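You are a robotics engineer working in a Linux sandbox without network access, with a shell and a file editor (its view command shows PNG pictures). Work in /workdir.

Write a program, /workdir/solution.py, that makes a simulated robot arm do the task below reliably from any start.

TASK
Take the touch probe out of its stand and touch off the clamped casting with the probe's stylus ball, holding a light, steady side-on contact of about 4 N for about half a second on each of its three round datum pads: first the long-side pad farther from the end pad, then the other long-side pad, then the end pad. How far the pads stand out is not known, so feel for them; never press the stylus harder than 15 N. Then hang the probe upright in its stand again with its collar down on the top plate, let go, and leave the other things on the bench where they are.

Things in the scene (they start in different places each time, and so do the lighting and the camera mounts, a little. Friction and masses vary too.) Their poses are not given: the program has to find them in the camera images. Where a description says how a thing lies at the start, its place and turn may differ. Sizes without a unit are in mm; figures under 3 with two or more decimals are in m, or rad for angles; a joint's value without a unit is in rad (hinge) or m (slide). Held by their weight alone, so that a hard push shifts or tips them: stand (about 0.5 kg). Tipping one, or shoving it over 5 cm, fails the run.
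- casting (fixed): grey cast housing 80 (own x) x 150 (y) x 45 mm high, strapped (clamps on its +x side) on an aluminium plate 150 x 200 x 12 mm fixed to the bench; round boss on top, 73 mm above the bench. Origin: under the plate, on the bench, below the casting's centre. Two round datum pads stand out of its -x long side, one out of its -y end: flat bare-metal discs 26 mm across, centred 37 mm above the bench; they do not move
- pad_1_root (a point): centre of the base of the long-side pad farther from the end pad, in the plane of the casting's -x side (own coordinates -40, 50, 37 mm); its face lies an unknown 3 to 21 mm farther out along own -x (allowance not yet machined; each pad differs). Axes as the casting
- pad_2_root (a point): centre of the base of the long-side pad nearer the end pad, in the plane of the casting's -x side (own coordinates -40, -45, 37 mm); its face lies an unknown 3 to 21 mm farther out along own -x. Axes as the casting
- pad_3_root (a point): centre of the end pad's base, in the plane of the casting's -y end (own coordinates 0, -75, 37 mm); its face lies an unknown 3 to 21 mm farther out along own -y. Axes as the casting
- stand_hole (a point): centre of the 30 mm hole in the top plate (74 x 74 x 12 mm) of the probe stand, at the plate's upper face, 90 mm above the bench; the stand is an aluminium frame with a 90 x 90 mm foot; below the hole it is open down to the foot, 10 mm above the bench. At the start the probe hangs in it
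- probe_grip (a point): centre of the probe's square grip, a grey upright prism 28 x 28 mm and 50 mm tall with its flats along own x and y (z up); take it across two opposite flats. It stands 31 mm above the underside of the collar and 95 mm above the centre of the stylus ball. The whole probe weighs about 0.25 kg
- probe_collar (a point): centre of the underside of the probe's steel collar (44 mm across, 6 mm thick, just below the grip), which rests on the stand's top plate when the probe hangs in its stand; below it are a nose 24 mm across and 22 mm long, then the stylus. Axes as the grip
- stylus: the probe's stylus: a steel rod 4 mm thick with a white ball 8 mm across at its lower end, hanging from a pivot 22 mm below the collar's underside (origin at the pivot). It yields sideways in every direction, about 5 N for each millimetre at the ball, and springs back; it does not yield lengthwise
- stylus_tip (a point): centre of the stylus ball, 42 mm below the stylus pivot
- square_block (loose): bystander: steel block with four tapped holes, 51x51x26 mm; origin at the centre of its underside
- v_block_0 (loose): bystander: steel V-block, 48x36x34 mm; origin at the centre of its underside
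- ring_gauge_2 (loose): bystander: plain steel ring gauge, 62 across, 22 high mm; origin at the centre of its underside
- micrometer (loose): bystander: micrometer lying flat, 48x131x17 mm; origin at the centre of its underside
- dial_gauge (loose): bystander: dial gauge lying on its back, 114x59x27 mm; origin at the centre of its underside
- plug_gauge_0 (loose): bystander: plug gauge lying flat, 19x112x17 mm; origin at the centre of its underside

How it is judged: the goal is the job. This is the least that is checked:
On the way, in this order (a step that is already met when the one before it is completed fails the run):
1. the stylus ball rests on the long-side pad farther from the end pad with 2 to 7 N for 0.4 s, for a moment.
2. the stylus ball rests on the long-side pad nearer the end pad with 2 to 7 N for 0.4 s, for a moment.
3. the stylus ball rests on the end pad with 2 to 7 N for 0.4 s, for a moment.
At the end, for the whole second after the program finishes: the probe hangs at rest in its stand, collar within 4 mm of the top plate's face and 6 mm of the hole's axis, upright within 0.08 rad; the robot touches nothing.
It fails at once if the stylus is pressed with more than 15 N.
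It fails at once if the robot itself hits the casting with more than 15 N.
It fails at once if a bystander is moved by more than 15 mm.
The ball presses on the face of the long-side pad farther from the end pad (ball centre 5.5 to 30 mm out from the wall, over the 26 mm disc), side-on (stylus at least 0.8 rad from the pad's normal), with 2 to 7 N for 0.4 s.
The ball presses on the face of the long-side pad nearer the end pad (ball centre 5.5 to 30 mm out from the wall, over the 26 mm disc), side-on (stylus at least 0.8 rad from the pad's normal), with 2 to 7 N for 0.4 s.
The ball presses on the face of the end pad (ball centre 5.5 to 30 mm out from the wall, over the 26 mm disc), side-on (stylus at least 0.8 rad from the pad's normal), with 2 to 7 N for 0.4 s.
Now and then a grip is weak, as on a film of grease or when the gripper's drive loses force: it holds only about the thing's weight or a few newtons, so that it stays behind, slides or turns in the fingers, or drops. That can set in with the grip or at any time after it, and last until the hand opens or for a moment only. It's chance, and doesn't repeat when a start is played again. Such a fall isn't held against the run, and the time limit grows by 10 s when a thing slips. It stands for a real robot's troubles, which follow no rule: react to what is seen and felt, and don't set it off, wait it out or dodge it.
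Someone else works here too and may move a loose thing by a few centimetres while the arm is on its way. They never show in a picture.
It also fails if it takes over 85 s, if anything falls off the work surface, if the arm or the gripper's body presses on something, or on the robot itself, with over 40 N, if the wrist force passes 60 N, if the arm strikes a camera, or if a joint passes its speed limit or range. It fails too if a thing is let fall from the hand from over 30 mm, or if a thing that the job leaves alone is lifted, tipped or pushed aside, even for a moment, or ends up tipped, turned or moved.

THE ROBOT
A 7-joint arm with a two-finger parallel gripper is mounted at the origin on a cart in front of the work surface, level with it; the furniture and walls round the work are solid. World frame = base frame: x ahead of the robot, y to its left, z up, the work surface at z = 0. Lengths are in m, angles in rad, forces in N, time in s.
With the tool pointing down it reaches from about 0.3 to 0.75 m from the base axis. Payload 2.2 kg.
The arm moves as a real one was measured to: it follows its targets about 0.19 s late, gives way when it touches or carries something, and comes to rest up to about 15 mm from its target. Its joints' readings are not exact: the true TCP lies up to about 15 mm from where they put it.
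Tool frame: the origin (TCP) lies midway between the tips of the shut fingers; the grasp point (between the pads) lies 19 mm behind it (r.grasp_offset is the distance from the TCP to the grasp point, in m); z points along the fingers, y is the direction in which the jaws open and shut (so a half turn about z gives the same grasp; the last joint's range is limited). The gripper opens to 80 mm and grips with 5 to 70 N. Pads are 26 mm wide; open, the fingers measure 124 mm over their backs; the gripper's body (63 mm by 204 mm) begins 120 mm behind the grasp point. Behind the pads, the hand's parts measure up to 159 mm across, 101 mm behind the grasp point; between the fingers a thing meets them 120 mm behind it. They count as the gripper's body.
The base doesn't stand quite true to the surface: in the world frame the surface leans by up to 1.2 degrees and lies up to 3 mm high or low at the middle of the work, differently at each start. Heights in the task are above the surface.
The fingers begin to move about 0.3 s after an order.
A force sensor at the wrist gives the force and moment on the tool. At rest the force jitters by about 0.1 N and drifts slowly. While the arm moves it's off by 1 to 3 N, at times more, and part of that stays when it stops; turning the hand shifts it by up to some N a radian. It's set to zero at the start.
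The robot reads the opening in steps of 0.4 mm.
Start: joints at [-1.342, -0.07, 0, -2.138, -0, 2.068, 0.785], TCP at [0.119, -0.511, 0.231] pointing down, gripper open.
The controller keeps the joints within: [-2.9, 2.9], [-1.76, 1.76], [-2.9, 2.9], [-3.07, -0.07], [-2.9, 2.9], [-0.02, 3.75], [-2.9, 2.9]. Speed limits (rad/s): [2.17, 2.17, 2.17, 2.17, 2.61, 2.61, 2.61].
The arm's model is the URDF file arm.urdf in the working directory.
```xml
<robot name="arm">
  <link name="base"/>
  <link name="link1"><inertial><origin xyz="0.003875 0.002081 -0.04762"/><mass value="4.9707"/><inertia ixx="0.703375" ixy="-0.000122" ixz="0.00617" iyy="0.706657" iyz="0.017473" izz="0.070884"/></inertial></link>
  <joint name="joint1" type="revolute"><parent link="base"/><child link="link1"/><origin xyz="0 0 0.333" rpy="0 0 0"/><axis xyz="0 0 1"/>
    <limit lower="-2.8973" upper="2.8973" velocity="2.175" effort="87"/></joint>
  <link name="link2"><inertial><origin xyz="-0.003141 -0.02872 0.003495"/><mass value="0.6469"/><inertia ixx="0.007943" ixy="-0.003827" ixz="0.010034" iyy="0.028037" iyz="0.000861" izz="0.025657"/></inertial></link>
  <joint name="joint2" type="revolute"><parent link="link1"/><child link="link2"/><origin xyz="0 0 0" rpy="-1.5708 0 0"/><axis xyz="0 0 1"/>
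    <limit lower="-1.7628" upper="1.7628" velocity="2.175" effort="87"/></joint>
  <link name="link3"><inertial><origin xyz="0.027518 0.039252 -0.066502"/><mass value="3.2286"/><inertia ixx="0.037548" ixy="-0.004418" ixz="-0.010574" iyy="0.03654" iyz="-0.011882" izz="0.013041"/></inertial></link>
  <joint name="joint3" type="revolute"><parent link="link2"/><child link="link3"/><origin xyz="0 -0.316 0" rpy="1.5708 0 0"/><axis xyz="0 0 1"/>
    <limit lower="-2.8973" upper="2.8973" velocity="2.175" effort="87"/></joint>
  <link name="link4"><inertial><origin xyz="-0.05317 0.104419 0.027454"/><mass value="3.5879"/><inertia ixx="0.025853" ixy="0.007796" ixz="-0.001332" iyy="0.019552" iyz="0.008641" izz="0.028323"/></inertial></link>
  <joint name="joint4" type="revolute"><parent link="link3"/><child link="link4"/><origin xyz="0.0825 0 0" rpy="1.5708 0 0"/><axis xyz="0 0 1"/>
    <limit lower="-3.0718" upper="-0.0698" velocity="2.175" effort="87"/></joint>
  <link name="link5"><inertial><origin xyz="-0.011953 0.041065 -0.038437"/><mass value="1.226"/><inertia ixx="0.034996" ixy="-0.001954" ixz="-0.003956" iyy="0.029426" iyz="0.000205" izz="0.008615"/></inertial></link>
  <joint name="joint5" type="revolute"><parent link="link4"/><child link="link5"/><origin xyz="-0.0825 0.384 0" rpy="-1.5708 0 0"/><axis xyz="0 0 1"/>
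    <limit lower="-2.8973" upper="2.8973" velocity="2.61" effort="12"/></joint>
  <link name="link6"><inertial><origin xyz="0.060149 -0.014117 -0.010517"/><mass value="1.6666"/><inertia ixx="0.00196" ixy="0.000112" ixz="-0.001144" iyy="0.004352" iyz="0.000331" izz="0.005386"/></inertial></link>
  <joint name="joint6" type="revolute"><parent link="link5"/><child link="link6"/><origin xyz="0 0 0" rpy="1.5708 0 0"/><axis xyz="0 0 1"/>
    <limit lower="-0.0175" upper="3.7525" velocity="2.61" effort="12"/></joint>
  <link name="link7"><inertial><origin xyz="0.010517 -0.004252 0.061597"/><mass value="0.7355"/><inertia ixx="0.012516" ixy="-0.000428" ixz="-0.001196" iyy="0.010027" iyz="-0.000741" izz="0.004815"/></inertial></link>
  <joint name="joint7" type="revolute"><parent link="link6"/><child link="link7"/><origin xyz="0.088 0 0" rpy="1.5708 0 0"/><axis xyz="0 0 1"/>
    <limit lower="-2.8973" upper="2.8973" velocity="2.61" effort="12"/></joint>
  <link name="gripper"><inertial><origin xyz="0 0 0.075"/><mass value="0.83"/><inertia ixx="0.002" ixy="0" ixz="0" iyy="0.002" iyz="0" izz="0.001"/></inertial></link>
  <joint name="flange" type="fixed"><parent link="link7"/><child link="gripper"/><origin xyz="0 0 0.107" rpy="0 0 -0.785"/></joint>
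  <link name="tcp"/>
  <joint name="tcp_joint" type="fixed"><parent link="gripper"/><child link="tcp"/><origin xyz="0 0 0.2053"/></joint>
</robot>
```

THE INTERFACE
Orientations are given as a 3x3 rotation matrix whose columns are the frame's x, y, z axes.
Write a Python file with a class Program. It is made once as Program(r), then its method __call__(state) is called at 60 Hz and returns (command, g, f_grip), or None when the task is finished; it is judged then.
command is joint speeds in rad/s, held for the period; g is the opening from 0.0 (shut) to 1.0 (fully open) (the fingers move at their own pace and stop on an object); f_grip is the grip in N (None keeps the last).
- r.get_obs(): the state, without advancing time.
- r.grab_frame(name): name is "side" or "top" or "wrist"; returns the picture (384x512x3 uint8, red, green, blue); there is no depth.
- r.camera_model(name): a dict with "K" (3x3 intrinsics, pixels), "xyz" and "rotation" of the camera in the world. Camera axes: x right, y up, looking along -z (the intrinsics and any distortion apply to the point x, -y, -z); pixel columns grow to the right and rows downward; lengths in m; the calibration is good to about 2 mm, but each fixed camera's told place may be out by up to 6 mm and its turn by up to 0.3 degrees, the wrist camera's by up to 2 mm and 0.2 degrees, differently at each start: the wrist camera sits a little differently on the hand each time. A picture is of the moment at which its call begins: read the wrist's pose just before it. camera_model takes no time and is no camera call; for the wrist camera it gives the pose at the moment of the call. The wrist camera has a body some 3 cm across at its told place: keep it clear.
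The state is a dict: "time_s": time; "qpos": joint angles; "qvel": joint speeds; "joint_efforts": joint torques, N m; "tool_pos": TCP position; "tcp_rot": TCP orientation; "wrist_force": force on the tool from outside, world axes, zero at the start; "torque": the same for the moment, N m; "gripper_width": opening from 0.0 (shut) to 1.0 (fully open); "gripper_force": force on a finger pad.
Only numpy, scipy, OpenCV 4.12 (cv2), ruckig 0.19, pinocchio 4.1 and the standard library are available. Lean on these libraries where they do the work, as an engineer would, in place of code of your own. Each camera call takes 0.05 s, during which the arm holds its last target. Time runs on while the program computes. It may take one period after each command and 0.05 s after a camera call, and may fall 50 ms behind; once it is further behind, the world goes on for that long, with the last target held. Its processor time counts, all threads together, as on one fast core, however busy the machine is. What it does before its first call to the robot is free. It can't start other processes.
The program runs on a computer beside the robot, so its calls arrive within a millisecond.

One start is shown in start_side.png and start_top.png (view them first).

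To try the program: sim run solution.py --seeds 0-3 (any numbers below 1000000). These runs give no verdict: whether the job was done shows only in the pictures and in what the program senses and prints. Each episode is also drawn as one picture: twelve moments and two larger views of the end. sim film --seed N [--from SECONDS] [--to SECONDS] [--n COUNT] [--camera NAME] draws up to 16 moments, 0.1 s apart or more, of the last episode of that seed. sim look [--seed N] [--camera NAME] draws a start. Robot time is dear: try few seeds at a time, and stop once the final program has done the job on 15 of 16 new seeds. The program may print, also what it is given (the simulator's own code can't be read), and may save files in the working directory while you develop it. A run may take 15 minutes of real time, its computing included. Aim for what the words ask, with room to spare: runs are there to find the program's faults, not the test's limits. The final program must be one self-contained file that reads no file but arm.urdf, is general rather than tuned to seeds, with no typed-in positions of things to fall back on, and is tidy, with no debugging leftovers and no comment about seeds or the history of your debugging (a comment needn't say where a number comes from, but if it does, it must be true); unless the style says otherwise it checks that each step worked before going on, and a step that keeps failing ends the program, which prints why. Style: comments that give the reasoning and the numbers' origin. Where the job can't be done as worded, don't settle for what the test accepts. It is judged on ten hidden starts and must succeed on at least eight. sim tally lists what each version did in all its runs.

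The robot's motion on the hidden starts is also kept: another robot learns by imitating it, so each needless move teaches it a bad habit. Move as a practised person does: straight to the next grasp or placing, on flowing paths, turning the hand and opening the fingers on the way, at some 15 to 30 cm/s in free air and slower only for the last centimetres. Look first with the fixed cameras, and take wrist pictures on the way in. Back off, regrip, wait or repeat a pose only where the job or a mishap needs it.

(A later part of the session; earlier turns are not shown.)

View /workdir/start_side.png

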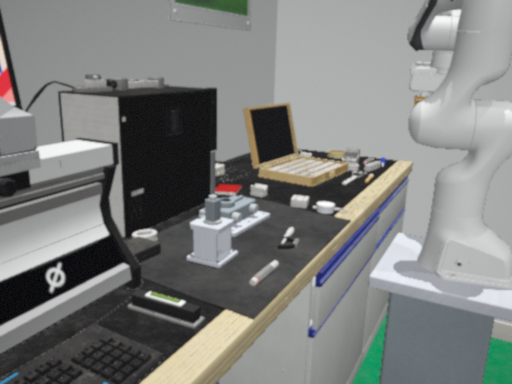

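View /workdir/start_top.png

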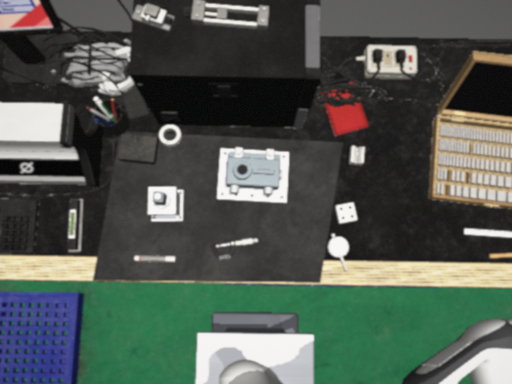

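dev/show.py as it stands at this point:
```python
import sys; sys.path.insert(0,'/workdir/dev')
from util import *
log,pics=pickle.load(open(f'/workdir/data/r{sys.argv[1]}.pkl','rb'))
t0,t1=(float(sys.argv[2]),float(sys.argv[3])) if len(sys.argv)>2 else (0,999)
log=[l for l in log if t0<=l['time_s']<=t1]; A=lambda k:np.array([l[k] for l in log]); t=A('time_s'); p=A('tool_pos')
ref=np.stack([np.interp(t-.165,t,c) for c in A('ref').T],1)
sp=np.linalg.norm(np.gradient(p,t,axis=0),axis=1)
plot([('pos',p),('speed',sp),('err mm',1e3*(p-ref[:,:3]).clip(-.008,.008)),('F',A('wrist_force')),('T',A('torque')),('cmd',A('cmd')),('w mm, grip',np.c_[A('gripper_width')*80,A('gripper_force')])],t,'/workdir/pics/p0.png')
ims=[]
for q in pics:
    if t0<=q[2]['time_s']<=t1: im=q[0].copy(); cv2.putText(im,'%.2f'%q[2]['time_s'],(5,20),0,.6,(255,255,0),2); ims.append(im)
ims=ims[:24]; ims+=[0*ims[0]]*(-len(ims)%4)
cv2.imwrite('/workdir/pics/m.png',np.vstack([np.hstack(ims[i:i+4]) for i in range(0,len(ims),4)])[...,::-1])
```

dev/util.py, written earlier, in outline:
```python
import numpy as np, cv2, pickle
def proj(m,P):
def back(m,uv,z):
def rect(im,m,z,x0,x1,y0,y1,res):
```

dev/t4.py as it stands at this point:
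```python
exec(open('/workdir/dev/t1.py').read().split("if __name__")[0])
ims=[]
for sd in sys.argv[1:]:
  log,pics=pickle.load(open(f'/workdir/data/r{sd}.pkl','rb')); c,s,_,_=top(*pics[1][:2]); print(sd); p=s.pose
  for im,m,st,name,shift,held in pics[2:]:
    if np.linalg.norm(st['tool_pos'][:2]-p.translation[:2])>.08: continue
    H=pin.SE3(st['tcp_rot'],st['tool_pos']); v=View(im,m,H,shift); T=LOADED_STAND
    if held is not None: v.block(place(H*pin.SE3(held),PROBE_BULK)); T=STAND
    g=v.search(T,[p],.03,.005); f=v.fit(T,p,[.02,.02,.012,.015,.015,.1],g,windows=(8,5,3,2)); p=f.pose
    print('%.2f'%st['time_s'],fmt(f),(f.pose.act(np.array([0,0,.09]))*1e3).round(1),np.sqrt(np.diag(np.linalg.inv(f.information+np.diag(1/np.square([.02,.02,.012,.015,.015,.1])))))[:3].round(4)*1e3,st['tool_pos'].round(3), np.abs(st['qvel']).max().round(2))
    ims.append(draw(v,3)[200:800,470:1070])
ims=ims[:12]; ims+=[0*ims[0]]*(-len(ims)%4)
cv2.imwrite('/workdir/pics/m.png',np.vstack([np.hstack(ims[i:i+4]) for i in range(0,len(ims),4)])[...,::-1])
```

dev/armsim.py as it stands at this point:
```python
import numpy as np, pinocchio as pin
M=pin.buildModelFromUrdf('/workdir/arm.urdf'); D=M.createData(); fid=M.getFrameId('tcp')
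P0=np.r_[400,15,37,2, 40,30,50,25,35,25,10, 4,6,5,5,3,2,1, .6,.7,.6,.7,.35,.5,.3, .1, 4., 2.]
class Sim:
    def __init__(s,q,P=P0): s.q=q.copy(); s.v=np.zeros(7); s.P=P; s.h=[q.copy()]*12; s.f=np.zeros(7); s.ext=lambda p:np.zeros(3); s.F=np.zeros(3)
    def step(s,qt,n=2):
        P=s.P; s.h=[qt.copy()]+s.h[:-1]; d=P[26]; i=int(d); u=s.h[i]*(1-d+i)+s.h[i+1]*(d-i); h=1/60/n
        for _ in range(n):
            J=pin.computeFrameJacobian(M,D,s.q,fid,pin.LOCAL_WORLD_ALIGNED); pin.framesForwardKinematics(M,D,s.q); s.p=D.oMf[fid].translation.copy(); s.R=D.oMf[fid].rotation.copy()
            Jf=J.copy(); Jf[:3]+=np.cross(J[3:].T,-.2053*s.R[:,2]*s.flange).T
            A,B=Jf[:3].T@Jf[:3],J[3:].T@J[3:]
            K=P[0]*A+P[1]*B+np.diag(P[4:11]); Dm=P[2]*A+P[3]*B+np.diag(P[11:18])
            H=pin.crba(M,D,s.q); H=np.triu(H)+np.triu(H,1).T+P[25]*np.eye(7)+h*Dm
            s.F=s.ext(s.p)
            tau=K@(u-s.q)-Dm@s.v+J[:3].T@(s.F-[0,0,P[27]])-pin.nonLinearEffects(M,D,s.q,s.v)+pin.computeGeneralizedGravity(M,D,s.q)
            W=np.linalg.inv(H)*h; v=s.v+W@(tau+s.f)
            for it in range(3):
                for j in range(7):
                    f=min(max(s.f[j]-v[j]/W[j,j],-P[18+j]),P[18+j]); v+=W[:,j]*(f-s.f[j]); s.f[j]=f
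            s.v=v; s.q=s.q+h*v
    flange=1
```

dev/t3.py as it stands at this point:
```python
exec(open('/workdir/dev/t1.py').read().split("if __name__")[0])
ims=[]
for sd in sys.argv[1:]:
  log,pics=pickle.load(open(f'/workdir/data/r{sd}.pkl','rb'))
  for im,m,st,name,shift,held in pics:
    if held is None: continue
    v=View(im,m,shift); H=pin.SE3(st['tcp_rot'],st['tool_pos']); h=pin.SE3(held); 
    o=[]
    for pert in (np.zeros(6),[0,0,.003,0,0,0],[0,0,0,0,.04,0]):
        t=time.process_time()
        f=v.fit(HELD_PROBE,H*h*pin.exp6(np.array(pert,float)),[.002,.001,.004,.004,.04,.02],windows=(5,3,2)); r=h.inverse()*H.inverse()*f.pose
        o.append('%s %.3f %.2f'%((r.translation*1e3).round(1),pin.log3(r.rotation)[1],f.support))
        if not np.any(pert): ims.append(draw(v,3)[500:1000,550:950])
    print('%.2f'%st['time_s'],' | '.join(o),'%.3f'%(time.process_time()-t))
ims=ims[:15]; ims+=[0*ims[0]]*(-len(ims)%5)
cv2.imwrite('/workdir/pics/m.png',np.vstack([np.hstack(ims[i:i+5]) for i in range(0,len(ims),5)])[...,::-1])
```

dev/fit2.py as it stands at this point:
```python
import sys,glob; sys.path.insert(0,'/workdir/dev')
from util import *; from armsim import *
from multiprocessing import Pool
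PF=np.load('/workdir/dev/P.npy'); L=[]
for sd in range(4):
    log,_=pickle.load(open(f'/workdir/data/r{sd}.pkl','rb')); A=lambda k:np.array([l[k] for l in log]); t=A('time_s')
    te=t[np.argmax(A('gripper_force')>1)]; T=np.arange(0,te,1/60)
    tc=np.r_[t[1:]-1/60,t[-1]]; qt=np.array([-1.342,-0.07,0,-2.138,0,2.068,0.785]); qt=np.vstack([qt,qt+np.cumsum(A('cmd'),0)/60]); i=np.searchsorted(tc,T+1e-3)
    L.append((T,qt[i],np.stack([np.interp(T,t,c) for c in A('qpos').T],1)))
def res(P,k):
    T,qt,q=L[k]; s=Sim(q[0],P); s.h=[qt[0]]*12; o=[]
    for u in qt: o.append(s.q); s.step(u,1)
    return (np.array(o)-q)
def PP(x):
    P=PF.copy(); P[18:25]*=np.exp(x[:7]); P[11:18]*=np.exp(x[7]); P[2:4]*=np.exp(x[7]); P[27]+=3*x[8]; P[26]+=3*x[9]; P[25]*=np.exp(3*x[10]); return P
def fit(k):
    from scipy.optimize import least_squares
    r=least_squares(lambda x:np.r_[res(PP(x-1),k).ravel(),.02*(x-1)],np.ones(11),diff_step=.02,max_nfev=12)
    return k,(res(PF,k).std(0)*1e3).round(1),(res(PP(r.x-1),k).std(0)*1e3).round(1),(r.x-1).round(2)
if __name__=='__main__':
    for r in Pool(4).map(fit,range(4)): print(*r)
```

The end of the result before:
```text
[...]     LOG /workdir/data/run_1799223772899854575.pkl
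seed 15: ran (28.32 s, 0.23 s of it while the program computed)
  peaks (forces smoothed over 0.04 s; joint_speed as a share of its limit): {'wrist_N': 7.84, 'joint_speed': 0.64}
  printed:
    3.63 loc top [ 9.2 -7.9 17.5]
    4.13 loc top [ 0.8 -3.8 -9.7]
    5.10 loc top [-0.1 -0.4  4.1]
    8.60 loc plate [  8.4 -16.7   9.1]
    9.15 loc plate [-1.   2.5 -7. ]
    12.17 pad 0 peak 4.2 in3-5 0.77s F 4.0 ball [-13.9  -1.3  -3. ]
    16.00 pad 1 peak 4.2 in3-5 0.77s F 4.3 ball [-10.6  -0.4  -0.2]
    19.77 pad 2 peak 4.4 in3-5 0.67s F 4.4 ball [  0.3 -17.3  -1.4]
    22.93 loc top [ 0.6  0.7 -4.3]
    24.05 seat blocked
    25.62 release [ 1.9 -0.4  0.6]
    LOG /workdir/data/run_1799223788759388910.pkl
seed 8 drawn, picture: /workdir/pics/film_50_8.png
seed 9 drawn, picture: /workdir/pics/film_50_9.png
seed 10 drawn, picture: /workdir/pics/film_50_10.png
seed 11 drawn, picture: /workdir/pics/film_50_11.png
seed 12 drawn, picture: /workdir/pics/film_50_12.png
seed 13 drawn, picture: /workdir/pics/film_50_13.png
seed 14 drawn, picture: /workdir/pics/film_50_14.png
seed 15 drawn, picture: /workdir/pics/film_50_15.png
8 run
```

```bash
cd /workdir; sed -i 's/,np.sqrt(np.diag.*\*1e3,st/,st/; s/.015,.015,.1/.025,.025,.1/' dev/t4.py; python3 dev/t4.py 15 11;  python3 dev/show.py 15; mv pics/m.png pics/m2.png; python3 dev/t4.py 15 11 >/dev/null
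```

View /workdir/pics/m.png

View /workdir/pics/p0.png

```text
15
3.58 [490.7 296.5  17.5]   23.0 tilt [-0.005 -0.022] sup 0.82 [490.2 294.6 107.5] [0.46  0.254 0.231] 0.7
4.08 [491.4 292.8   7.8]   22.1 tilt [-0.021  0.003] sup 0.96 [489.5 293.1  97.8] [0.489 0.294 0.17 ] 0.59
5.05 [491.3 292.4  11.9]   22.1 tilt [-0.022  0.007] sup 0.96 [489.3 293.  101.8] [0.491 0.297 0.191] 0.24
6.62 [490.4 294.7   9.4]   22.3 tilt [-0.021  0.002] sup 0.90 [488.5 294.9  99.3] [0.487 0.295 0.116] 0.0
7.25 [491.3 293.8  13.3]   22.1 tilt [-0.02 -0.  ] sup 0.92 [489.5 293.8 103.3] [0.491 0.296 0.159] 0.49
22.17 [491.4 294.9  22.7]   22.1 tilt [-0.08  -0.014] sup 0.83 [484.2 293.6 112.4] [0.497 0.252 0.211] 0.44
22.88 [493.3 294.6  10.8]   22.2 tilt [-0.039 -0.004] sup 0.88 [489.8 294.3 100.7] [0.48  0.297 0.185] 0.36
24.05 [492.2 295.6   8.7]   22.4 tilt [-0.025 -0.002] sup 0.97 [489.9 295.4  98.6] [0.491 0.292 0.138] 0.05
26.92 [492.9 293.6  10. ]   22.2 tilt [-0.026 -0.002] sup 0.98 [490.5 293.5 100. ] [0.491 0.298 0.184] 0.09
11
3.59 [463.2 322.    5.5]   23.8 tilt [-0.014 -0.009] sup 0.91 [461.9 321.2  95.5] [0.425 0.273 0.231] 0.67
4.22 [463.7 319.6  -3.3]   23.2 tilt [-0.036  0.006] sup 1.00 [460.4 320.2  86.6] [0.457 0.322 0.156] 0.42
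5.34 [ 4.623e+02  3.214e+02 -2.000e-01]   23.5 tilt [-0.036  0.016] sup 0.98 [459.1 322.8  89.8] [0.46  0.32  0.101] 0.01
5.96 [4.634e+02 3.205e+02 2.000e-01]   23.5 tilt [-0.041  0.012] sup 1.00 [459.7 321.6  90.1] [0.462 0.323 0.139] 0.47
21.23 [463.9 321.3   5.5]   23.0 tilt [-0.063  0.026] sup 0.91 [458.2 323.6  95.3] [0.47  0.279 0.191] 0.44
21.93 [465.  321.7   0.6]   23.2 tilt [-0.039  0.014] sup 0.92 [461.5 322.9  90.5] [0.453 0.326 0.172] 0.37
24.81 [464.8 320.9   0.6]   23.2 tilt [-0.033  0.012] sup 0.98 [461.8 322.   90.5] [0.463 0.324 0.178] 0.1
```

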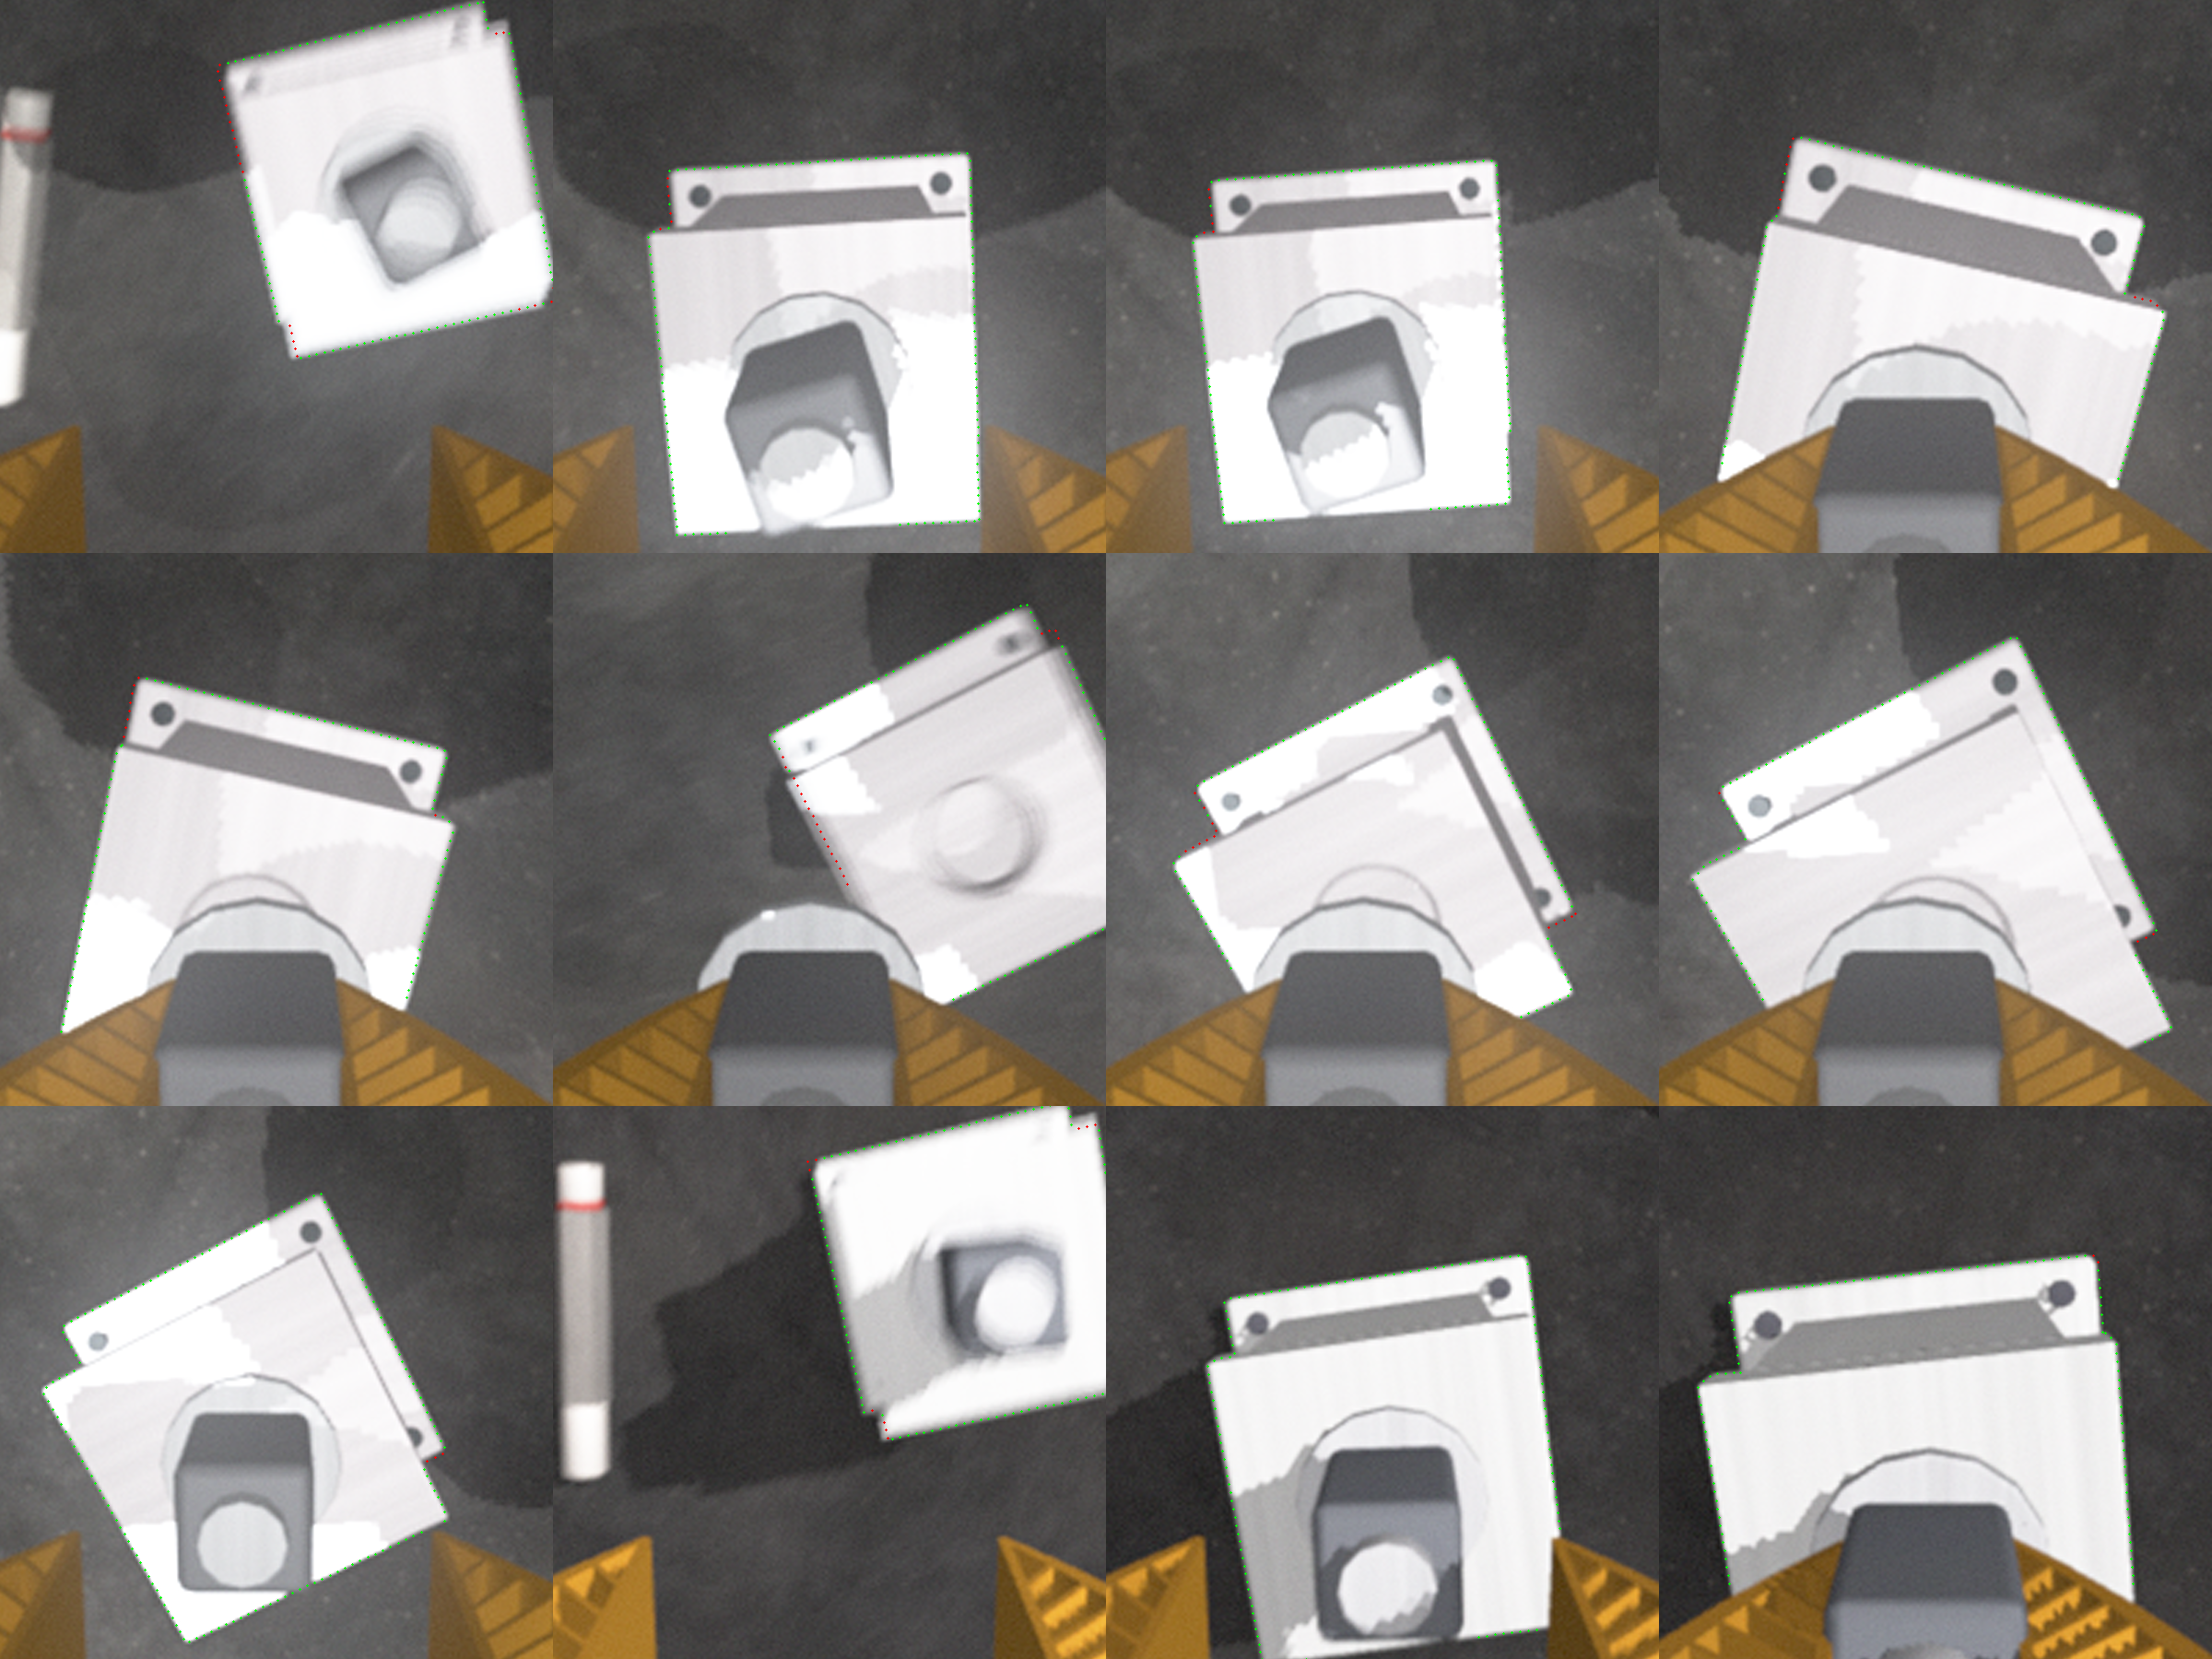

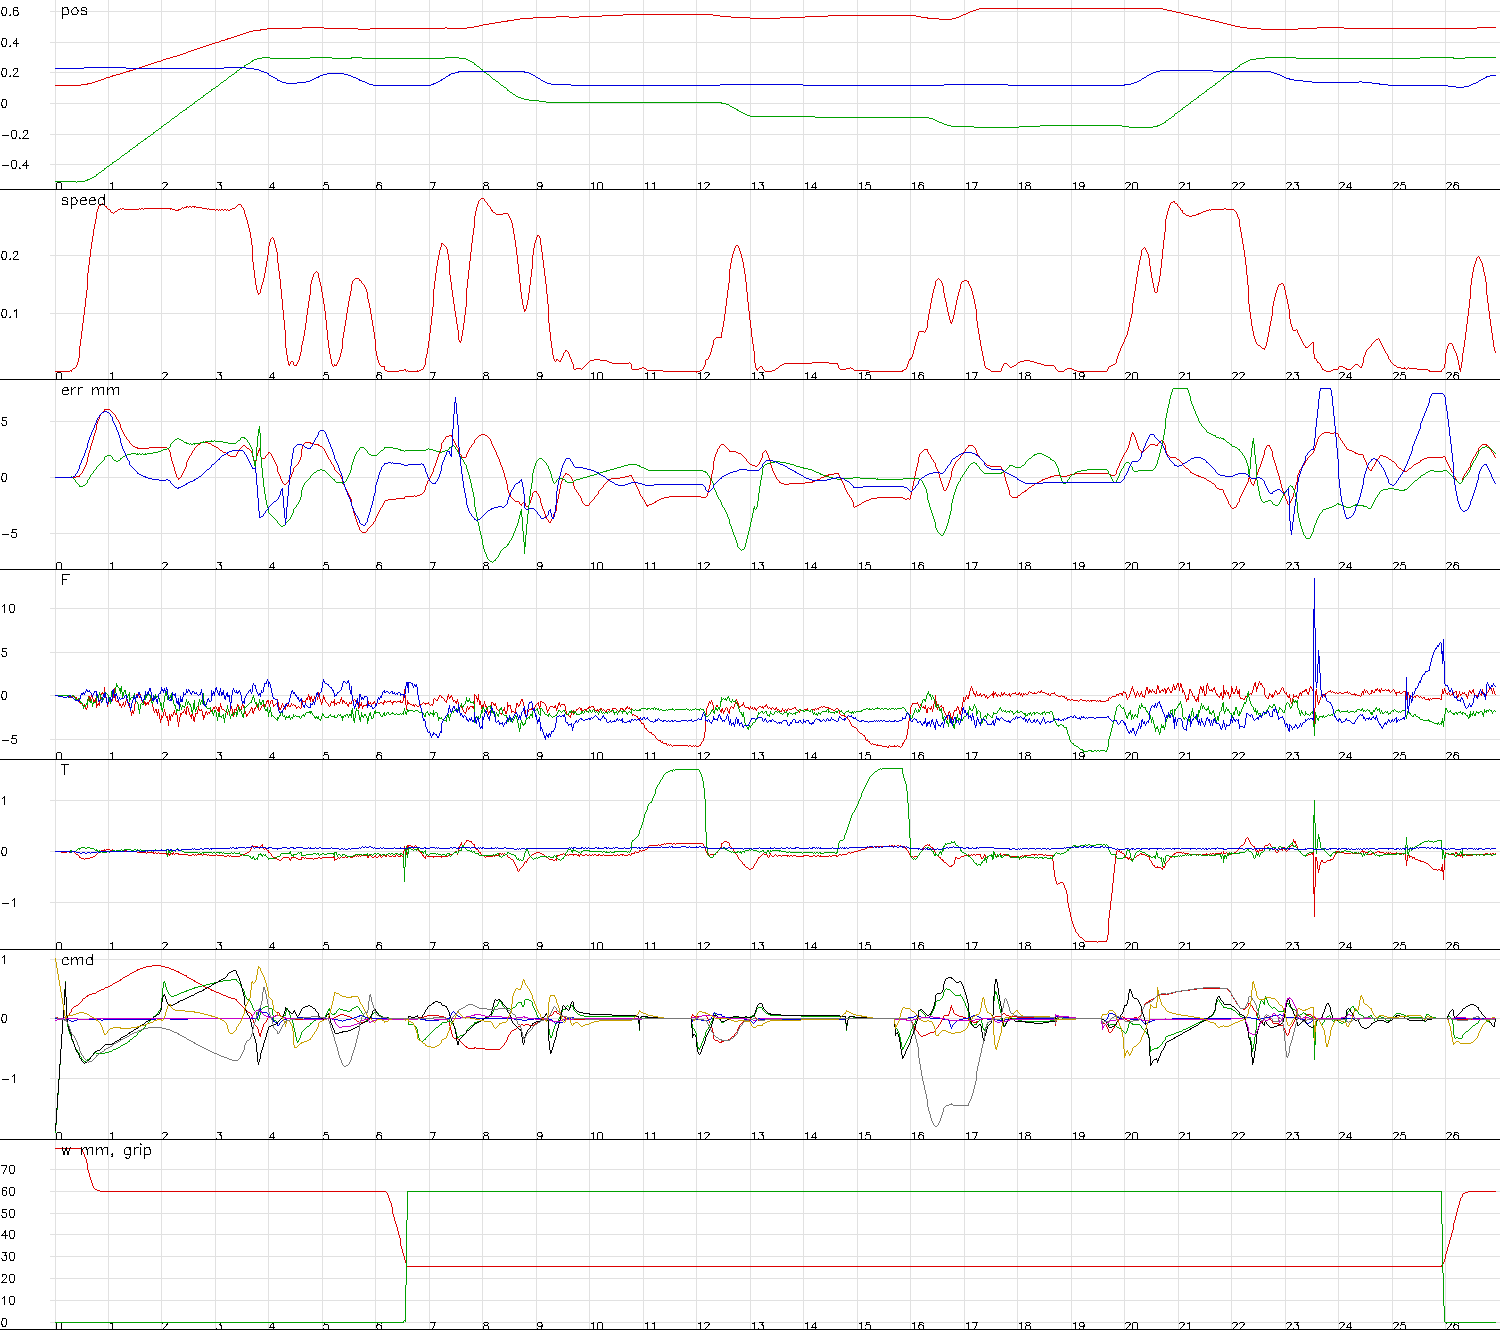

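```bash
cd /workdir; python3 - <<'E'
s=open('dev/armsim.py').read()
s=s.replace("J[:3].T@(s.F-[0,0,P[27]])","J[:3].T@(s.F-[0,0,P[27]+s.w])+J[3:].T@np.cross(-P[28]*s.R[:,2],[0,0,-P[27]])").replace("    flange=1","    flange=1; w=0").replace("-.2053*s.R[:,2]*s.flange","-P[29]*s.R[:,2]").replace("P[25]*np.eye(7)","np.diag([P[25]]*4+[P[30]]*3)")
open('dev/armsim.py','w').write(s)
E
cat > dev/fit3.py <<'E'
import sys,glob; sys.path.insert(0,'/workdir/dev')
from util import *; from armsim import *
from multiprocessing import Pool
PF=np.r_[np.load('/workdir/dev/P.npy')[:28],.1,.2053,.06]; L=[]
for sd,a,b,w in ((6,26.9,30.4,0),(6,31.6,36.2,1),(6,37.1,39.5,0),(6,40.6,44,1),(6,16.9,21,0),(15,0,6.3,0),(15,7.2,10.5,1),(15,20.2,23.4,1),(15,16.2,18.4,1),(7,25.2,28,0),(7,30,34.3,1),(12,0,3.3,0),(12,4.9,7.3,1),(11,19.6,22.4,1)):
    log,_=pickle.load(open(f'/workdir/data/r{sd}.pkl','rb')); A=lambda k:np.array([l[k] for l in log]); t=A('time_s')
    i0=np.searchsorted(t,a); T=np.arange(t[i0]-12/60,b,1/60)
    tc=np.r_[t[1:]-1/60,t[-1]]; qt=np.array([-1.342,-0.07,0,-2.138,0,2.068,0.785]); qt=np.vstack([qt,qt+np.cumsum(A('cmd'),0)/60]); i=np.searchsorted(tc,T+1e-3)
    L.append((qt[i],np.stack([np.interp(T[12:],t,c) for c in A('qpos').T],1),log[i0]['qvel'],w*2.45))
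def res(P,k):
    qt,q,v,w=L[k]; s=Sim(q[0],P); s.h=list(qt[:12][::-1]); s.v=v.copy(); s.w=w; o=[]
    for u in qt[12:]: o.append(s.q); s.step(u,1)
    return (np.array(o)-q)
def R(P): return np.vstack([res(P,k) for k in range(len(L))])
def r(x): return R(PF*np.exp(x)).ravel()
if __name__=='__main__':
  print(R(PF).std(0)*1e3); x=np.zeros(len(PF))
  with Pool(4) as p:
    for it in range(6):
        Z=p.map(r,[x]+[x+.03*e for e in np.eye(len(x))]); J=(np.array(Z[1:])-Z[0]).T/.03
        lam=.002; x=x-np.linalg.solve(J.T@J+lam*np.eye(len(x))*2,J.T@Z[0]+lam*x); print(Z[0].std()*1e3)
  P=PF*np.exp(x); print(P.round(3).tolist()); np.save('/workdir/dev/P2.npy',P); print(R(P).std(0)*1e3); print([round(res(P,k).std()*1e3,1) for k in range(len(L))])
E
OMP_NUM_THREADS=1 python3 dev/fit3.py
```

```text
[ 2.11674585  2.36287411  1.07921508  1.87281603 23.20737639  2.28511842
  8.33717022]
9.523377614399216
3.2375786770688015
1.6148953380089384
1.6004806510841565
1.6062952108753092
1.600302989952933
[422.032, 19.286, 43.909, 2.682, 17.213, 19.633, 22.925, 28.231, 35.791, 19.926, 10.883, 2.915, 5.26, 5.083, 6.832, 4.102, 2.099, 1.506, 0.465, 1.074, 0.458, 0.755, 0.959, 0.549, 0.453, 0.051, 4.392, 3.107, 0.153, 0.199, 0.051]
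[1.49563445 2.07802604 0.69656633 1.64010198 0.73674877 1.24745028
 1.43243103]
[np.float64(1.2), np.float64(1.4), np.float64(1.7), np.float64(1.3), np.float64(1.5), np.float64(2.2), np.float64(1.6), np.float64(1.6), np.float64(1.0), np.float64(1.0), np.float64(1.2), np.float64(2.3), np.float64(1.4), np.float64(1.3)]
```

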